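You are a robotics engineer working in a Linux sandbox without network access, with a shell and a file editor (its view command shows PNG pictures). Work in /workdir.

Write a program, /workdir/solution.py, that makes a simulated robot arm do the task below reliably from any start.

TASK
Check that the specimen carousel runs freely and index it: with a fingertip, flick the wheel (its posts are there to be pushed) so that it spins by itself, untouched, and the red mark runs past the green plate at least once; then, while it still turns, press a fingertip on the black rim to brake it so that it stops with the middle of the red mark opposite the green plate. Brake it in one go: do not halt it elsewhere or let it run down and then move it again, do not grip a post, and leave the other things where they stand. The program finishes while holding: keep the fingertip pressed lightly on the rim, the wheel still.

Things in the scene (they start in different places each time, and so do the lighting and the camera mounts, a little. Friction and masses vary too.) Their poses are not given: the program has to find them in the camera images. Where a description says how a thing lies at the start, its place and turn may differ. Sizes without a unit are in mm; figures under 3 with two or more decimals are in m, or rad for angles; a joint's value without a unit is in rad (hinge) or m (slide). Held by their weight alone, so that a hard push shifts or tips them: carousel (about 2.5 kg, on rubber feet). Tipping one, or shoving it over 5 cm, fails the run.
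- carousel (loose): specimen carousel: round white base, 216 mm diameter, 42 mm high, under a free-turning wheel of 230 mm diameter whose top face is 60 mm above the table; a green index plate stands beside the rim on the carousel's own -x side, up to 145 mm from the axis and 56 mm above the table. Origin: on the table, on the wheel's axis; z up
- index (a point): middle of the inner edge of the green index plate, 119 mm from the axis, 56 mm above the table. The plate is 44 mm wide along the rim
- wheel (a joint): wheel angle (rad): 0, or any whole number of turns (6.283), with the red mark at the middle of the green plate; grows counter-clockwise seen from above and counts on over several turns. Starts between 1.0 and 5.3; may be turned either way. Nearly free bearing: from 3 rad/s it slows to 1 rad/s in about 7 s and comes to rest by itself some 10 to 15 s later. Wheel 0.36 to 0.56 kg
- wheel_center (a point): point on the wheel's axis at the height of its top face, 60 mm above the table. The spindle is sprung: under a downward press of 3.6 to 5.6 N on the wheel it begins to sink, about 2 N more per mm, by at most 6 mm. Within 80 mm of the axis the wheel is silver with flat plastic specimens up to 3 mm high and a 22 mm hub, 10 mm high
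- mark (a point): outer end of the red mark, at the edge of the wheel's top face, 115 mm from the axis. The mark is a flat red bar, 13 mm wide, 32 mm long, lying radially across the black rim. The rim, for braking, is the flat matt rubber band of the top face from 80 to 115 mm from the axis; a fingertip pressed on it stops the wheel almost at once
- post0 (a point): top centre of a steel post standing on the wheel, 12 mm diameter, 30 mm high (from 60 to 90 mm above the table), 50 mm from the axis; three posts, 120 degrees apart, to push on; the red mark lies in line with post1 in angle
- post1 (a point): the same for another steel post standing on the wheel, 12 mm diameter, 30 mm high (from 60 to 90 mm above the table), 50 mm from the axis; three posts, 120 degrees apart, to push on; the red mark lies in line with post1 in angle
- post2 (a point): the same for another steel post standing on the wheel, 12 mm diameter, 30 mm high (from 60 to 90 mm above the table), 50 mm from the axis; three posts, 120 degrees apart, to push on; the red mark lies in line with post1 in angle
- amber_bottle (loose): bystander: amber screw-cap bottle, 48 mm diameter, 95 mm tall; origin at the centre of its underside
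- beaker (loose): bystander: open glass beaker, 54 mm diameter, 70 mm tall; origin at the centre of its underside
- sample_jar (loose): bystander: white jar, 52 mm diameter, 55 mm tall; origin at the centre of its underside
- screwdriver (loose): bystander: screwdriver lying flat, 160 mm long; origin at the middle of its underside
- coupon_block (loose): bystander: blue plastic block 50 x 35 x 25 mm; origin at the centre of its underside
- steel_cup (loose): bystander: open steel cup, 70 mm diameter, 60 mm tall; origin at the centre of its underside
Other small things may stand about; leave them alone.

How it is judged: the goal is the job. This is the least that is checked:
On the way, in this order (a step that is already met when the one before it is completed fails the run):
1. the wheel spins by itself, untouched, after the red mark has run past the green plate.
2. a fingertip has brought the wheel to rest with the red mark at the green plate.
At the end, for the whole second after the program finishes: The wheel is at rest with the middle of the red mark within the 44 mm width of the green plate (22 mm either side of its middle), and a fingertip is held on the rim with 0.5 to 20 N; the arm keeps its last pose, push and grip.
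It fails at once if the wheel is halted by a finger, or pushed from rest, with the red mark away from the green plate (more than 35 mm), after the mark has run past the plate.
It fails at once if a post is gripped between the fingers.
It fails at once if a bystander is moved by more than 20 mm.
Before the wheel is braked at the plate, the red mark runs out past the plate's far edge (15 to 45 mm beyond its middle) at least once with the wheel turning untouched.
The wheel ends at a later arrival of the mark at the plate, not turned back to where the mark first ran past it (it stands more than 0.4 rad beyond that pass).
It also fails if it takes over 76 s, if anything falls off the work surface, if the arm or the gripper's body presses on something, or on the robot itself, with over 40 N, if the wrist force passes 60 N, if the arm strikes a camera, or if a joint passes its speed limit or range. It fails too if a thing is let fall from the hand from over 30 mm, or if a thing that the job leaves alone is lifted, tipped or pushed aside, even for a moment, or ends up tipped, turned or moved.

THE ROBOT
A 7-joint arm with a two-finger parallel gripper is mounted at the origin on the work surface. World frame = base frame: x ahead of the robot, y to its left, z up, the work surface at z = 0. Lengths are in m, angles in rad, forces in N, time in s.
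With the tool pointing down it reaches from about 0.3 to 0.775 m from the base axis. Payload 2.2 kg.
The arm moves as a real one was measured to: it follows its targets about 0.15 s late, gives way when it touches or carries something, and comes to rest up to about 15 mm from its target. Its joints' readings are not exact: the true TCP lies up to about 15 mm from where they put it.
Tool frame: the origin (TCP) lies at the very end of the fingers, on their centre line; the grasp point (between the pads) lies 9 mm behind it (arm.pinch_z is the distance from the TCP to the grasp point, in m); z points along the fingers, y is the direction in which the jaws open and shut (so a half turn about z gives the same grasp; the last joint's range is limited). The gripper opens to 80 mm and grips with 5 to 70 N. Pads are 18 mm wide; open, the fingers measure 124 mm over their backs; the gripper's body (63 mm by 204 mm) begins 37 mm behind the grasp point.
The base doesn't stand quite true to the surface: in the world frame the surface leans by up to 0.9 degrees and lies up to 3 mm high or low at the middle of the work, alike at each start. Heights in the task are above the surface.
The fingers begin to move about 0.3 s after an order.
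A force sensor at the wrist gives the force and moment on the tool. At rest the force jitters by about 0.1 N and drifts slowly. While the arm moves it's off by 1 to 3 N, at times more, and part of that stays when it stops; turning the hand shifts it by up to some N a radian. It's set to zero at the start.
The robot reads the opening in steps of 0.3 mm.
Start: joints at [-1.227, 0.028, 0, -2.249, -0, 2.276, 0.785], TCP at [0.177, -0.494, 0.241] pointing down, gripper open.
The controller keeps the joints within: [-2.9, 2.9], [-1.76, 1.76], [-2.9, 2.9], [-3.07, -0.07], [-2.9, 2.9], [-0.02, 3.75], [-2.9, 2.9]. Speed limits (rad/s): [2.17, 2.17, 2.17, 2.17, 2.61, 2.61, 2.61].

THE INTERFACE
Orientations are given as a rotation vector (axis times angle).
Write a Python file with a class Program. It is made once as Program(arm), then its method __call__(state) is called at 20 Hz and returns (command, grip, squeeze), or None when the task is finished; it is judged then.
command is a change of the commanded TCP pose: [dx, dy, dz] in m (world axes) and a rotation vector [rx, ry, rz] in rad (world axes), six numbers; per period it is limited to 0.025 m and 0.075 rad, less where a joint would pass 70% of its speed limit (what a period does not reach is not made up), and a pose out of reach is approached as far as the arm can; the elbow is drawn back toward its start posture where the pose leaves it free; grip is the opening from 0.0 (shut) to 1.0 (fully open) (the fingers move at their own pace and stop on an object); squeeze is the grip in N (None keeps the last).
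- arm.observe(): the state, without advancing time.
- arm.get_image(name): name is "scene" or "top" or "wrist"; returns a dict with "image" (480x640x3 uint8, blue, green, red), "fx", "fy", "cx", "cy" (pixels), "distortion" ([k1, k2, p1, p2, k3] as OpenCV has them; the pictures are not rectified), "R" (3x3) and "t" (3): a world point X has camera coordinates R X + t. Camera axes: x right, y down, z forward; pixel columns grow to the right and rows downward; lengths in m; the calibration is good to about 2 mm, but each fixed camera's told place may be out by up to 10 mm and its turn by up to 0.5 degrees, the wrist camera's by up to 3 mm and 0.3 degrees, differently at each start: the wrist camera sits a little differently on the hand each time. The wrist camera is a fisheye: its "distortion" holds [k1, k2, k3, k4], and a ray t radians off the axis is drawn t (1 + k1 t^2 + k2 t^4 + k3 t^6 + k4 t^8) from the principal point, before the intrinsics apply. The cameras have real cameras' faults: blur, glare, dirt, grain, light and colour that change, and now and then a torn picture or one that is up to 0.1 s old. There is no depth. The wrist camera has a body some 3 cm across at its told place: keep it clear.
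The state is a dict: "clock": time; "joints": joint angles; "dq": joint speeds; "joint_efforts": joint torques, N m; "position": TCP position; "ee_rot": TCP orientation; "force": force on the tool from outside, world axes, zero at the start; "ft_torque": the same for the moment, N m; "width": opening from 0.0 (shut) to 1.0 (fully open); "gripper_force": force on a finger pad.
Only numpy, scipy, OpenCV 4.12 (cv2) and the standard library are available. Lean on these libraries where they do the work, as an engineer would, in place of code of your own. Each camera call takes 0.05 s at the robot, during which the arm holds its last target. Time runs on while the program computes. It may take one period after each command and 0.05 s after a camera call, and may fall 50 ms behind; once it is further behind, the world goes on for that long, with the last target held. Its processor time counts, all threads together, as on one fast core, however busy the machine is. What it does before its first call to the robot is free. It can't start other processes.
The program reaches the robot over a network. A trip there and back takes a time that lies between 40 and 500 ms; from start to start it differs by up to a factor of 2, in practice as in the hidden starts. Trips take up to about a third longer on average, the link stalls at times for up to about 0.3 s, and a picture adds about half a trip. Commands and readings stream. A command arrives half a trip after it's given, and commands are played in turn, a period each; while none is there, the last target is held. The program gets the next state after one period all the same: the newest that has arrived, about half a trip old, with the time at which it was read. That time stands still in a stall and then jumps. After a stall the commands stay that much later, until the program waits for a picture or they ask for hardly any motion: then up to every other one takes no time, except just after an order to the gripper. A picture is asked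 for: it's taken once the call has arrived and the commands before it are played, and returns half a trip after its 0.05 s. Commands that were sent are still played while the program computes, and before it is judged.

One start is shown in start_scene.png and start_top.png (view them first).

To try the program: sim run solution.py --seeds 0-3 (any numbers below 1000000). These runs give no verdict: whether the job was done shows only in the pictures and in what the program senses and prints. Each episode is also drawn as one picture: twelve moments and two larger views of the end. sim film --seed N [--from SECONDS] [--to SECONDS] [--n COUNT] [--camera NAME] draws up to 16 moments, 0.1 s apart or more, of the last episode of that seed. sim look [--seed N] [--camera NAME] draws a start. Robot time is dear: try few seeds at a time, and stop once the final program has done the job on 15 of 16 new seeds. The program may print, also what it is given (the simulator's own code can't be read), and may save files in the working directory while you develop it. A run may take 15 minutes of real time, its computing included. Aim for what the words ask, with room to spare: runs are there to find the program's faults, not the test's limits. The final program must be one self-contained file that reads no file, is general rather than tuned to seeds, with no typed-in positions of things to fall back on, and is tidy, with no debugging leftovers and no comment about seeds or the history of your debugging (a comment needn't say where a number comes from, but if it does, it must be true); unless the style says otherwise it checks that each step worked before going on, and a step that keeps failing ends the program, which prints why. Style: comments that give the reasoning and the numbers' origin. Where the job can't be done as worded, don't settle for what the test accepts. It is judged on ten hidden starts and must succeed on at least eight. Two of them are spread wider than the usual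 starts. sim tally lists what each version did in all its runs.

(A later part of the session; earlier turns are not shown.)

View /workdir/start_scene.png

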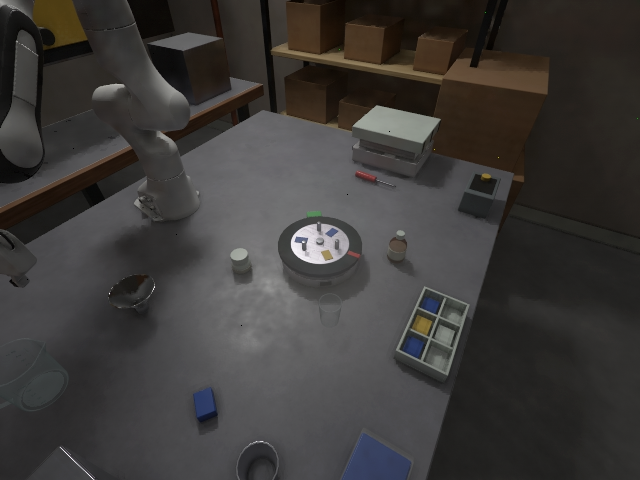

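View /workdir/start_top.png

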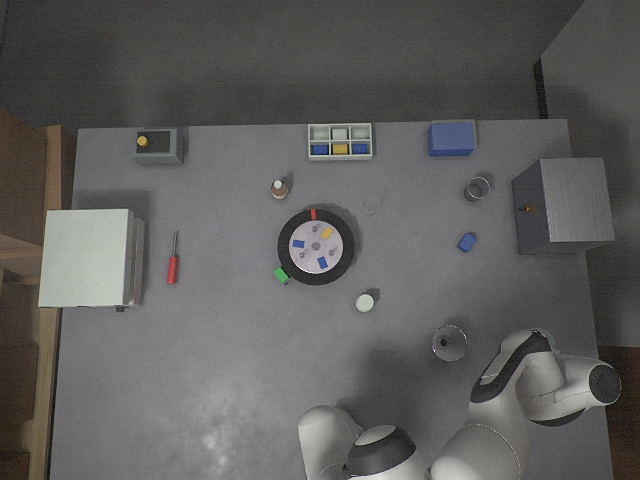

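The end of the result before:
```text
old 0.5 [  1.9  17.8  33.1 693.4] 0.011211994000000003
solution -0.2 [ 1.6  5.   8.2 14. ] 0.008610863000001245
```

```bash
cd /workdir; sed -n '14,60p;170,460p' solution.py; awk 'length>104' solution.py
```

```text
import numpy as np
from scipy.ndimage import gaussian_filter1d, minimum_filter1d
from scipy.optimize import brentq, least_squares
from scipy.spatial.transform import Rotation

TURN = 2 * np.pi
UP = np.array([0.0, 0.0, 1.0])

# From the task description (m, s).
PERIOD = 0.05
EXPOSURE = 0.05
TIME_LIMIT = 76.0
WHEEL_TOP = 0.060
RIM_INNER, RIM_OUTER = 0.080, 0.115
POST_CIRCLE, POST_RADIUS, POST_HEIGHT = 0.050, 0.006, 0.030
MARK_WIDTH, PLATE_WIDTH = 0.013, 0.044
ARM_LAG = 0.15
SETTLE_TIME = 3 * ARM_LAG

# From wrist pictures of the shut fingers.
TIP_THICKNESS = 0.0135   # one fingertip, along the jaw direction
FINGER_ROW = 350         # the hand shows only below this picture row

# Heights of the TCP above the wheel's face.
SURVEY_HEIGHT = 0.27                  # wheel and plate fit in the wrist picture, above the fingers
CLEAR_HEIGHT = POST_HEIGHT + 0.025    # clears the posts although the arm may be 15 mm off
FLICK_HEIGHT = POST_HEIGHT / 2        # over the 10 mm hub, with 15 mm of post to push on
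HOVER_HEIGHT = 0.005                  # surely untouched, yet a short and so well-timed stroke

# The bearing: dw/dt = -DRAG * (w + DRY). These values reproduce the description's run-down
# (3 to 1 rad/s in 7 s, rest 12 s later); they start the fit.
DRAG, DRY = 0.136, 0.25
FLICK_SPEED = 0.14       # m/s of the fingertip
FLICK_SPIN = 4.2         # rad/s expected: the post bounces off at about 1.5 times that speed (measured).
                         # Good for four turns, so the hand is in place well before the last arrival.
SLOWEST_ARRIVAL = 0.45   # rad/s; leaves 1.4 rad of coasting in hand for a forecast made a lap ahead

BRAKE_RADIUS = 0.095     # the stroke lands 3 mm further out (measured), in the middle of the rim
STROKE_SPEED = 0.085     # m/s; a height error of 1 mm then costs only 12 ms
STROKE_LAG = 0.24        # s from the arm's target passing rim height to the wheel's stop (measured)
GIVE = 0.0007            # m the target sinks below the rim per N of press (measured)
SIDESLIP = 0.8           # m the pressed fingertip yields away from the base per m of that (measured)
HOLD_FORCE = 4.5         # N; light, yet more than the 3 N by which the force sensor may be off


class Failure(Exception):
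    """A step did not work and the job cannot go on."""
    # Take the run of samples above half the peak; it must be whole and about the right width.
    middle = count // 2
    profile, visible = np.roll(profile, middle - peak), np.roll(visible, middle - peak)
    low = profile < profile[middle] / 2
    run = np.arange(middle - low[middle::-1].argmax(), middle + low[middle:].argmax() + 1)
    if not visible[run].all() or not 0.6 < (len(run) - 2) * step * radii.mean() / width < 2.0:
        return None
    weights = np.clip(profile[run] / profile[middle], 0.3, 0.7) - 0.3   # only the flanks decide
    return wrap((peak - middle + np.average(run, weights=weights)) * step)


def find_mark(view, centre):
    # Red minus green, a few mm inside the mark's ends. Lens flares reach about 15 grey levels.
    return find_patch(view, centre, np.linspace(0.087, 0.110, 10), (0, -1, 1), MARK_WIDTH, 22)


def find_plate(view, centre):
    # Green minus the other two, inside the plate's top (119 to 145 mm out, 4 mm below the face).
    return find_patch(view, centre - 0.004 * UP, np.linspace(0.125, 0.139, 8), (-0.5, 1, -0.5),
                      PLATE_WIDTH, 12)


class RunDown:
    """The coasting wheel. Angles count from the plate, in the direction of the spin."""

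    def __init__(self, start, angle, speed):
        self.start = start
        self.prior = np.array([angle, speed, np.log(DRAG), np.log(DRY)])
        self.params = self.prior.copy()
        self.times, self.angles = [], []

    def angle(self, time, params=None):
        first, speed, *friction = self.params if params is None else params
        drag, dry = np.exp(friction)
        elapsed = np.minimum(time - self.start, np.log1p(max(speed, 0.0) / dry) / drag)
        return first - (speed + dry) * np.expm1(-drag * elapsed) / drag - dry * elapsed

    def time_at_speed(self, speed):
        drag, dry = np.exp(self.params[2:])
        return self.start + np.log((max(self.params[1], speed) + dry) / (speed + dry)) / drag

    def time_at_angle(self, angle):
        """When the wheel gets there, or None if it stops short."""
        rest = self.time_at_speed(0.0)
        if self.angle(rest) <= angle:
            return None
        return brentq(lambda time: self.angle(time) - angle, self.start, rest)

    def add(self, time, angle):
        """Take in a sighting (known up to whole turns) and fit again."""
        expected = self.angle(time)
        self.times.append(time)
        self.angles.append(expected + wrap(angle - expected))
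        times, angles = np.array(self.times), np.array(self.angles)
        # Sightings scatter by about 0.012 rad (measured). Older ones count less, in case the
        # friction law is not exact.
        noise = 0.012 * (1 + (time - times) / 4)
        spread = np.array([0.3, 0.8, 0.25, 0.15])   # a loose prior: it matters only at first

        def misfit(params, temper):
            # A stale picture can only show the mark behind its place, so that side weighs less.
            lag = (self.angle(times, params) - angles) / noise
            return np.r_[temper(np.where(lag > 0, lag / 3, lag)), (params - self.prior) / spread]

        # Soft L1 converges from afar; Cauchy then all but ignores stale and torn pictures. Both are
        # written as residuals, because the solver's own losses would weaken the prior as well.
        for temper in (lambda r: r / (1 + r * r) ** 0.25,
                       lambda r: np.sign(r) * np.sqrt(np.log1p(r * r))):
            self.params = least_squares(misfit, self.params, args=(temper,), x_scale=spread,
                                        ftol=1e-4, max_nfev=25).x


class Program:
    def __init__(self, arm):
        self.arm = arm
        self.state = None
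        self.target = None        # commanded TCP position
        self.yaw = None           # commanded azimuth of the tool's x axis, the wrist camera's side
        self.centres = {}         # the wheel's centre as each camera has it: their told places differ
        self.plates = {}          # likewise the plate's azimuth about that centre
        self.call_times = []      # how long each camera call took
        self.sense = None         # +1 for a counter-clockwise spin, -1 for clockwise
        self.wheel = None         # the RunDown since the flick
        self.hover_view = None    # a wrist view from just over the rim: tells what it covers there
        self.hover_centre = None  # the wheel's centre as seen from there
        self.job = self.run()

    def __call__(self, state):
        self.state = state
        try:
            return next(self.job), 0.0, 20.0   # the fingers stay shut throughout
        except StopIteration:
            return None
        except Failure as reason:
            print(f"Stopped: {reason}.")
            return None

    # ---- Motion ----

    def step_to(self, position, yaw=None):
        yaw = self.yaw if yaw is None else yaw
        command = np.r_[position - self.target, 0.0, 0.0, yaw - self.yaw]
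        self.target, self.yaw = np.array(position), yaw
        return command

    def wait(self, duration):
        """Hold still; returns the mean upward force over the last four periods."""
        forces = []
        for _ in range(round(duration / PERIOD)):
            yield np.zeros(6)
            forces.append(self.state["force"][2])
        return np.mean(forces[-4:])

    def settle(self):
        """Wait until the readings show the end of the last move; returns the upward force."""
        return (yield from self.wait(self.trip() + SETTLE_TIME))

    def settle_watching(self):
        """Wait as long, but spend the time on sightings of the coasting mark."""
        until = self.state["clock"] + self.trip() + SETTLE_TIME
        yield np.zeros(6)
        while self.state["clock"] < until:
            self.sight()

    def move(self, position, yaw=None, speed=0.2):
        """A smooth straight move, far enough below the per-period limits that none of it is lost."""
        origin, first_yaw = self.target, self.yaw
        turn = 0.0 if yaw is None else yaw - first_yaw
        duration = max(np.linalg.norm(position - origin) / speed, abs(turn) / 0.85, 0.3)
        for u in np.linspace(0, 1, int(np.ceil(duration / PERIOD)) + 1)[1:]:
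            share = u * u * (3 - 2 * u)
            yield self.step_to(origin + share * (position - origin), first_yaw + share * turn)

    def lower_to(self, position, settle):
        """Come down onto a position, taking out the arm's standing error 10 mm above it.

        Joint friction leaves the arm a few mm short of its target, on the side it came from,
        so an error measured on the way down still holds at the bottom.
        """
        yield from self.move(position + 0.010 * UP, speed=0.1)
        yield from settle()
        error = self.state["position"] - self.target
        if np.linalg.norm(error) > 0.020:
            raise Failure("the arm does not reach its place over the wheel")
        yield from self.move(position - error)
        yield from settle()

    def facing_axis(self, bearing):
        """Hand yaw, at this bearing from the axis, that puts the wrist camera over the wheel."""
        outward = azimuth(self.centres["top"])
        return outward + wrap(bearing + np.pi - outward)

    # ---- Seeing ----

    def trip(self):
        """The link's round trip: a camera call lasts one and a half of them plus the exposure."""
        return max(np.median(self.call_times[-15:]) - EXPOSURE, 0.0) / 1.5

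    def picture(self, name):
        """A view and the time it was taken (None if a stall of the link leaves that in doubt)."""
        before = self.arm.observe()["clock"]
        view = View(name, self.arm.get_image(name))
        self.state = self.arm.observe()
        self.call_times.append(self.state["clock"] - before)
        trip = self.trip()
        regular = abs(self.call_times[-1] - EXPOSURE - 1.5 * trip) < 0.04 + trip / 3
        return view, self.state["clock"] - EXPOSURE - trip / 2 if regular else None

    def measure(self, name, what, reader, distance):
        """Read pictures until two agree within 2 mm, so that a torn one cannot mislead."""
        readings = []
        for _ in range(8):
            reading = reader(self.picture(name)[0])
            if reading is not None:
                if any(distance(reading - other) < 0.002 for other in readings):
                    return reading
                readings.append(reading)
        raise Failure(f"the {name} camera does not show {what} clearly")

    def locate(self, name, guess=None):
        def reader(view):
            rough = search_wheel(view) if guess is None else guess
            return None if rough is None else fit_wheel(view, rough)

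        self.centres[name] = self.measure(name, "the wheel", reader, np.linalg.norm)
        return self.centres[name]

    def bearing_of(self, what, finder, name="wrist"):
        return self.measure(name, what, lambda view: finder(view, self.centres[name]),
                            lambda turn: abs(wrap(turn)) * RIM_OUTER)

    def sight(self, name=None):
        """Add one sighting of the coasting mark to the fit; returns whether it was seen."""
        turned = self.wheel.angle(self.state["clock"] + self.trip())
        expected = self.plates["wrist"] + self.sense * turned
        # The wrist camera is the sharper one, but sees only the stretch of rim beside the fingers.
        _, covered = self.hover_view.unroll(self.hover_centre, expected + np.array([-0.15, 0.15]),
                                            np.array([BRAKE_RADIUS]))
        name = name or ("wrist" if covered.all() else "scene")
        view, time = self.picture(name)
        mark = find_mark(view, self.centres[name])
        if mark is None or time is None:
            return False
        self.wheel.add(time, self.sense * (mark - self.plates[name]))
        return True

    # ---- The steps ----

    def look_from(self, offset, yaw):
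        """Take the hand to an offset from the wheel's centre and locate that centre anew.

        The error of the joint readings changes with the pose, so this precedes each contact.
        """
        centre = self.centres.get("wrist", self.centres["top"])
        yield from self.move(centre + offset, yaw)
        yield from self.settle()
        return self.locate("wrist", centre)

    def survey(self):
        """Look down on the whole carousel."""
        outward = azimuth(self.centres["top"])
        # 10 mm past the axis centres the wheel between the fingers and the picture's far edge.
        yield from self.look_from(0.010 * radial(outward) + SURVEY_HEIGHT * UP, outward)

    def find_carousel(self):
        """Give each camera its own centre and plate azimuth.

        The cameras disagree in yaw by about 0.03 rad (measured), and the fixed ones see the plate's
        green sides too. So the angle from the resting mark to the plate is read once, from straight
        above, and added to the mark as each camera sees it.
        """
        self.locate("scene", self.locate("top"))
        marks = {name: self.bearing_of("the red mark", find_mark, name) for name in ("top", "scene")}
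        yield from self.survey()
        marks["wrist"] = self.bearing_of("the red mark", find_mark)
        to_plate = self.bearing_of("the green plate", find_plate) - marks["wrist"]
        self.plates = {name: wrap(mark + to_plate) for name, mark in marks.items()}

    def choose_brake_bearing(self):
        """As near as may be to the side facing the robot.

        There the hand has little to turn after the flick and hides little from the scene camera,
        and the pressed arm yields toward the axis instead of along the rim.
        """
        centre = self.centres["wrist"]
        aside = np.linspace(-1.4, 1.4, 57)   # so far, the last joint stays well inside its range
        bearings = azimuth(-centre) + aside
        reach = np.linalg.norm((centre + BRAKE_RADIUS * radial(bearings))[:, :2], axis=1)
        hides_plate = np.abs(wrap(bearings - self.plates["wrist"])) < 0.6
        too_near = np.maximum(0.33 - reach, 0)   # the arm's reach begins at about 0.3 m
        return bearings[np.argmin(np.abs(aside) + 10 * hides_plate + 100 * too_near)]

    def touch_rim(self, spot):
        """Feel for the rim of the resting wheel; returns the spot with the height found."""
        # The picture gives the height to about 4 mm (3 mm of it from the camera's mount).
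        yield from self.lower_to(spot + 0.008 * UP, self.settle)
        self.hover_centre = self.locate("wrist", self.centres["wrist"])
        self.hover_view = self.picture("wrist")[0]
        unloaded = yield from self.wait(0.2)
        creep = 0.008 * PERIOD * UP
        heights = []
        while len(heights) < 3:   # three readings in a row, each 8 times the sensor's jitter
            if self.target[2] < spot[2] - 0.020:
                yield from self.move(spot + CLEAR_HEIGHT * UP)
                raise Failure("the fingertip does not find the rim")
            yield self.step_to(self.target - creep)
            pressed = self.state["force"][2] - unloaded > 0.8
            heights = heights + [self.state["position"][2]] if pressed else []
        rim = np.r_[spot[:2], heights[0]]
        # Leave as slowly: a quick lift drags the fingertip sideways and would set the wheel going.
        while self.state["position"][2] < rim[2] + 0.001 and self.target[2] < rim[2] + 0.020:
            yield self.step_to(self.target + creep)
        yield from self.move(rim + CLEAR_HEIGHT * UP)
        return rim

    def flick(self, mark):
        """Sweep a fingertip along the tangent through a post, then lift away."""
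        # The short way to the plate is at least 1 rad; the fingertip lets go before that.
        to_plate = wrap(self.plates["wrist"] - mark)
        self.sense = np.sign(to_plate)
        # A quick move toward the base makes the fingertip dip (7 mm measured). So take the post most
        # in line with base and axis, near or far: its tangent is within 30 degrees of sideways.
        outward = azimuth(self.centres["top"])
        posts = mark + np.arange(3) * TURN / 3
        post = posts[np.abs(np.sin(posts - outward)).argmin()]
        yaw = outward + wrap(2 * (post - outward)) / 2
        along = radial(post + self.sense * np.pi / 2)
        run_up, push = 0.025, 0.018   # the run-up lets the lagging arm reach its speed

        centre = yield from self.look_from(-0.030 * radial(yaw) + CLEAR_HEIGHT * UP, yaw)
        # The post's arc bends 3 to 4 mm inward during the push; the fingertip's line splits that.
FLICK_SPIN = 4.2         # rad/s expected: the post bounces off at about 1.5 times that speed (measured).
```

```bash
cd /workdir; python3 - <<'E'
s=open('solution.py').read()
def rep(a,b):
    global s
    assert s.count(a)==1,a
    s=s.replace(a,b)
rep("# rad/s expected: the post bounces off at about 1.5 times that speed (measured).","# rad/s: the post bounces off at about 1.5 times that speed (measured).")
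rep("# Good for four turns, so the hand is in place well before the last arrival.","# Good for over three turns, so the hand is in place before the last arrival.")
rep("ARM_LAG = 0.15\nSETTLE_TIME = 3 * ARM_LAG\n","ARM_LAG = 0.15\n\nSETTLE_TIME = 3 * ARM_LAG   # by then the lag has all but died away\n")
open('solution.py','w').write(s)
E
sim run solution.py --seeds 100-107
```

```text
seed 100: ran (32.42 s, 0.06 s of it while the program computed)
  peaks (forces smoothed over 0.04 s; joint_speed as a share of its limit): {'wrist_N': 6.72, 'joint_speed': 0.33}
  printed:
    The wheel ran freely for 3.0 turns. Mark -1.0 mm from the plate's middle, held with 5.9 N.
seed 101: ran (31.69 s, 0.06 s of it while the program computed)
  peaks (forces smoothed over 0.04 s; joint_speed as a share of its limit): {'wrist_N': 6.01, 'joint_speed': 0.37}
  printed:
    The wheel ran freely for 3.2 turns. Mark -4.5 mm from the plate's middle, held with 5.3 N.
seed 102: ran (31.97 s, 0.06 s of it while the program computed)
  peaks (forces smoothed over 0.04 s; joint_speed as a share of its limit): {'wrist_N': 6.55, 'joint_speed': 0.46}
  printed:
    The wheel ran freely for 3.2 turns. Mark +0.7 mm from the plate's middle, held with 5.7 N.
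seed 103: ran (37.44 s, 0.06 s of it while the program computed)
  peaks (forces smoothed over 0.04 s; joint_speed as a share of its limit): {'wrist_N': 8.54, 'joint_speed': 0.41}
  printed:
    The wheel ran freely for 3.2 turns. Mark -0.8 mm from the plate's middle, held with 5.7 N.
seed 104: ran (37.96 s)
  peaks (forces smoothed over 0.04 s; joint_speed as a share of its limit): {'wrist_N': 6.49, 'joint_speed': 0.33}
  printed:
    The wheel ran freely for 4.3 turns. Mark -0.9 mm from the plate's middle, held with 5.7 N.
seed 105: ran (36.18 s, 0.06 s of it while the program computed)
  peaks (forces smoothed over 0.04 s; joint_speed as a share of its limit): {'wrist_N': 6.6, 'joint_speed': 0.33}
  printed:
    The wheel ran freely for 3.3 turns. Mark -2.9 mm from the plate's middle, held with 5.7 N.
seed 106: ran (37.12 s, 0.1 s of it while the program computed)
  peaks (forces smoothed over 0.04 s; joint_speed as a share of its limit): {'wrist_N': 6.96, 'joint_speed': 0.37}
  printed:
    The wheel ran freely for 3.0 turns. Mark -5.9 mm from the plate's middle, held with 5.8 N.
seed 107: ran (34.42 s, 0.06 s of it while the program computed)
  peaks (forces smoothed over 0.04 s; joint_speed as a share of its limit): {'wrist_N': 6.32, 'joint_speed': 0.33}
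  printed:
    The wheel ran freely for 3.3 turns. Mark -1.0 mm from the plate's middle, held with 5.9 N.
seed 100 drawn, picture: /workdir/pics/film_27_100.png
seed 101 drawn, picture: /workdir/pics/film_27_101.png
seed 102 drawn, picture: /workdir/pics/film_27_102.png
seed 103 drawn, picture: /workdir/pics/film_27_103.png
seed 104 drawn, picture: /workdir/pics/film_27_104.png
seed 105 drawn, picture: /workdir/pics/film_27_105.png
seed 106 drawn, picture: /workdir/pics/film_27_106.png
seed 107 drawn, picture: /workdir/pics/film_27_107.png
8 run
```

```bash
cd /workdir; sim run solution.py --seeds 108-115 | grep -v drawn; python3 - <<'E'
import cv2,glob,numpy as np
T=[]
for s in range(100,116):
    im=cv2.imread(glob.glob(f'pics/film_*_{s}.png')[0])
    top=cv2.resize(im[675+90:675+330,600+170:600+450],(280,240))
    a=cv2.resize(im[50:190,60:260],(172,120)); b=cv2.resize(im[500:640,960:1160],(172,120))
    t=np.hstack([np.vstack([a,b]),top]); cv2.putText(t,str(s),(180,18),0,.6,(0,255,255),2); T.append(t)
cv2.imwrite('a.png',np.vstack([np.hstack(T[i:i+4]) for i in range(0,16,4)]))
E
```

View /workdir/a.png

```text
seed 108: ran (38.78 s, 0.06 s of it while the program computed)
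  peaks (forces smoothed over 0.04 s; joint_speed as a share of its limit): {'wrist_N': 8.61, 'joint_speed': 0.34}
  printed:
    The wheel ran freely for 3.2 turns. Mark -2.1 mm from the plate's middle, held with 5.9 N.
seed 109: ran (33.34 s, 0.06 s of it while the program computed)
  peaks (forces smoothed over 0.04 s; joint_speed as a share of its limit): {'wrist_N': 6.37, 'joint_speed': 0.37}
  printed:
    The wheel ran freely for 3.3 turns. Mark -0.3 mm from the plate's middle, held with 5.6 N.
seed 110: ran (34.13 s, 0.06 s of it while the program computed)
  peaks (forces smoothed over 0.04 s; joint_speed as a share of its limit): {'wrist_N': 5.32, 'joint_speed': 0.48}
  printed:
    The wheel ran freely for 3.1 turns. Mark -1.4 mm from the plate's middle, held with 5.1 N.
seed 111: ran (35.37 s, 0.05 s of it while the program computed)
  peaks (forces smoothed over 0.04 s; joint_speed as a share of its limit): {'wrist_N': 7.63, 'joint_speed': 0.35}
  printed:
    The wheel ran freely for 3.1 turns. Mark -2.6 mm from the plate's middle, held with 5.9 N.
seed 112: ran (33.92 s)
  peaks (forces smoothed over 0.04 s; joint_speed as a share of its limit): {'wrist_N': 6.4, 'joint_speed': 0.34}
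  printed:
    The wheel ran freely for 3.0 turns. Mark -1.4 mm from the plate's middle, held with 6.0 N.
seed 113: ran (37.71 s)
  peaks (forces smoothed over 0.04 s; joint_speed as a share of its limit): {'wrist_N': 6.47, 'joint_speed': 0.35}
  printed:
    The wheel ran freely for 4.4 turns. Mark -3.0 mm from the plate's middle, held with 5.6 N.
seed 114: ran (38.13 s)
  peaks (forces smoothed over 0.04 s; joint_speed as a share of its limit): {'wrist_N': 6.46, 'joint_speed': 0.39}
  printed:
    The wheel ran freely for 4.3 turns. Mark -2.0 mm from the plate's middle, held with 5.8 N.
seed 115: ran (33.27 s, 0.05 s of it while the program computed)
  peaks (forces smoothed over 0.04 s; joint_speed as a share of its limit): {'wrist_N': 6.06, 'joint_speed': 0.34}
  printed:
    The wheel ran freely for 3.0 turns. Mark -2.6 mm from the plate's middle, held with 6.0 N.
8 run
```

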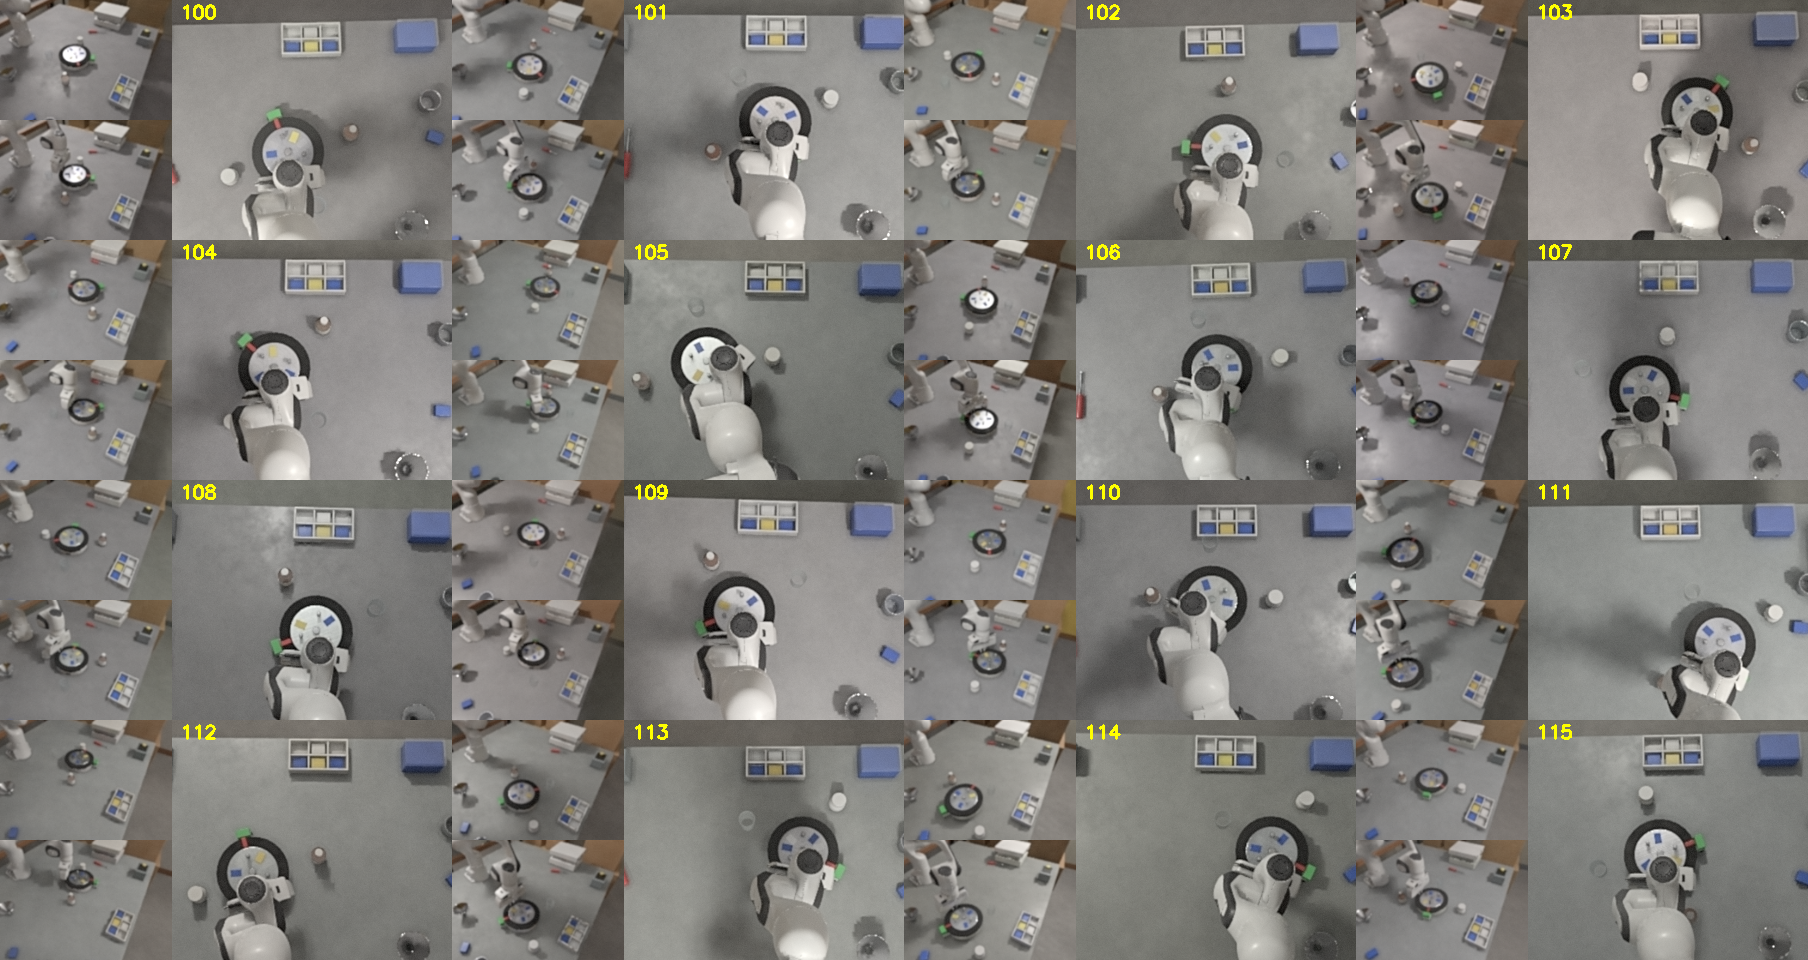

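```bash
cd /workdir; python3 - <<'E'
import cv2,glob,numpy as np
T=[]
for s in range(100,116):
    t=cv2.resize(cv2.imread(glob.glob(f'pics/film_*_{s}.png')[0])[675:,:600],(400,300)); cv2.putText(t,str(s),(10,290),0,.7,(0,255,255),2); T.append(t)
cv2.imwrite('a.png',np.vstack([np.hstack(T[i:i+4]) for i in range(0,16,4)]))
E
f=$(sim film --seed 13 --from 22.7 --to 24.2 --n 16 --camera wrist | grep -o '/workdir.*png'); cp $f b.png; sim tally; grep -nE 'seed|pickle|open\(' solution.py
```

View /workdir/a.png

View /workdir/b.png

```text
version 1, dev/probe1.py: 2 runs, on seeds 1-2; peak wrist force 8 N, highest fall 0 mm, largest shift of a thing to be left alone 0 mm
version 2, dev/logged.py: 3 runs, on seeds 1-3; peak wrist force 5 N, highest fall 0 mm, largest shift of a thing to be left alone 0 mm
version 3, dev/logged.py: 5 runs, on seeds 2-6; peak wrist force 8 N, highest fall 0 mm, largest shift of a thing to be left alone 0 mm
version 4, dev/logged.py: 5 runs, on seeds 7-11; peak wrist force 7 N, highest fall 0 mm, largest shift of a thing to be left alone 0 mm
version 5, dev/logged.py: 4 runs, on seeds 11-14; peak wrist force 9 N, highest fall 0 mm, largest shift of a thing to be left alone 0 mm
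version 6, solution.py as it stands: 16 runs, on seeds 100-115; peak wrist force 9 N, highest fall 0 mm, largest shift of a thing to be left alone 0 mm
```

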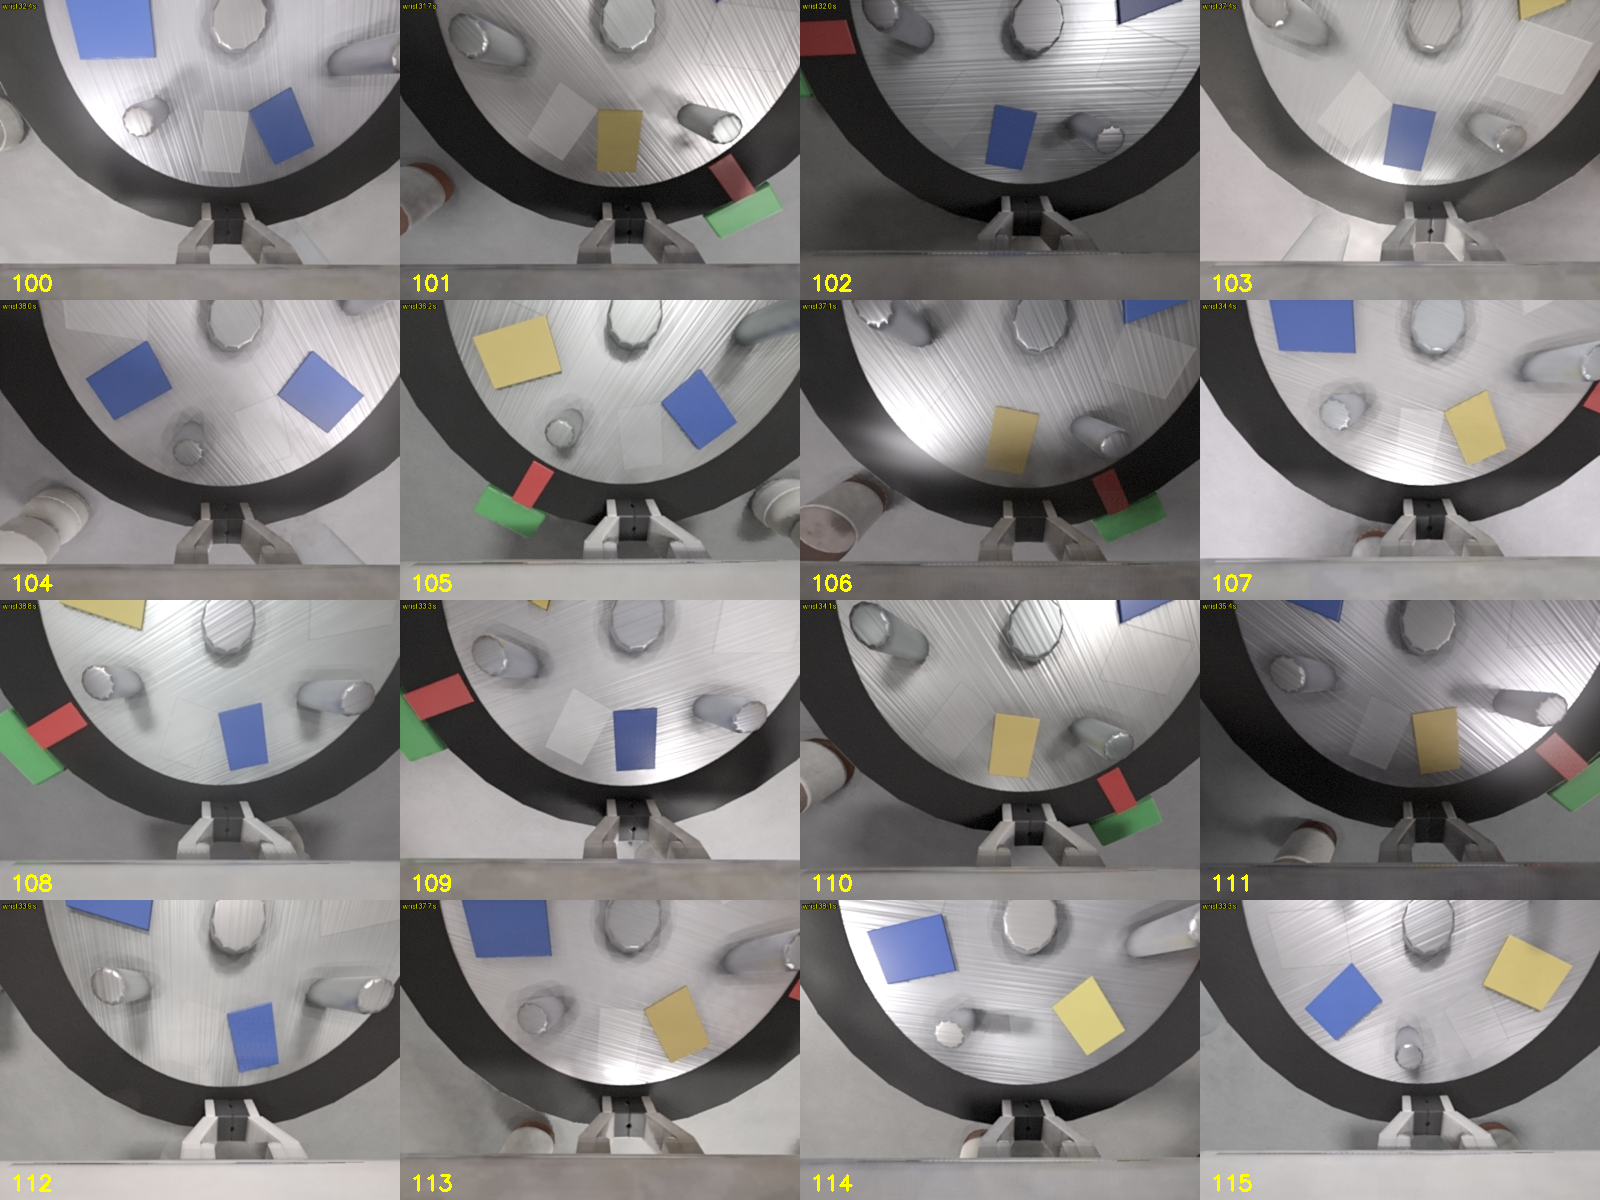

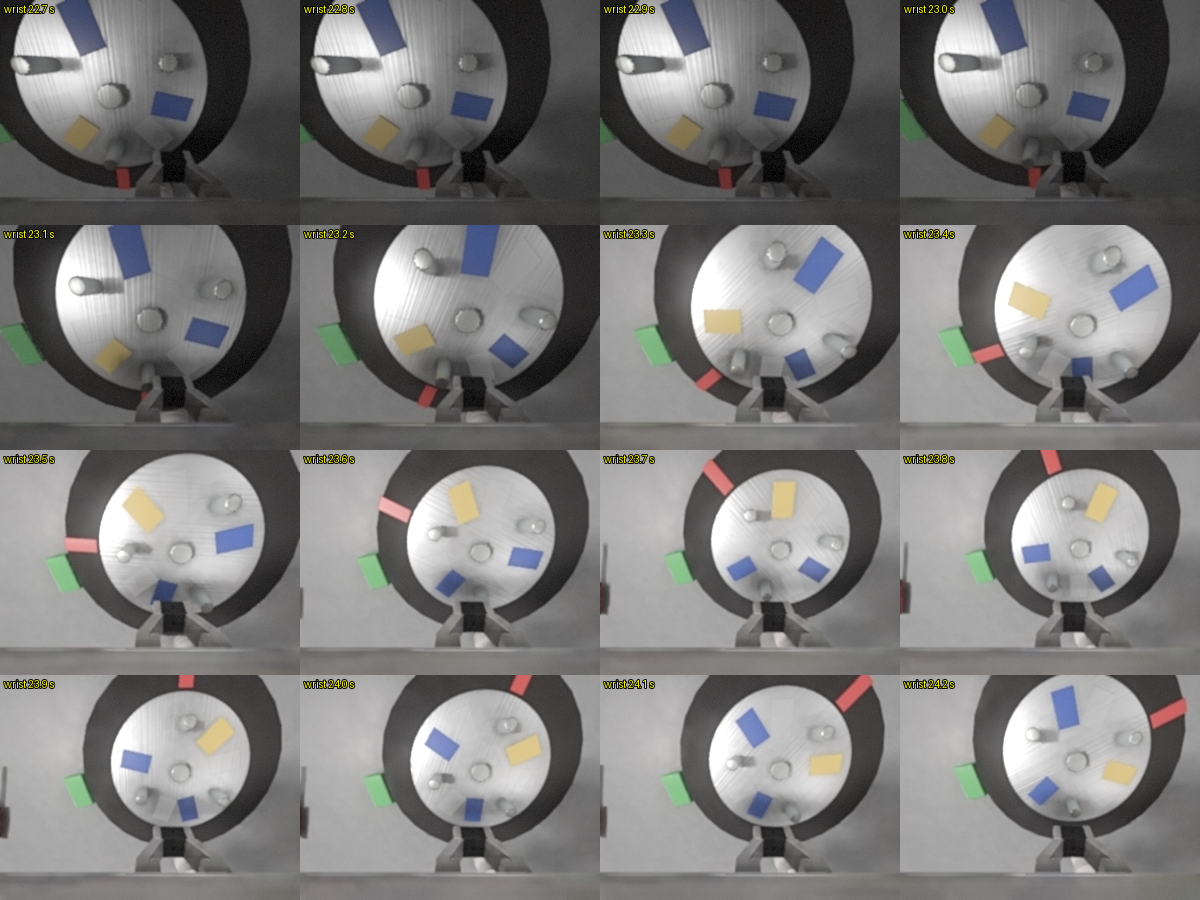

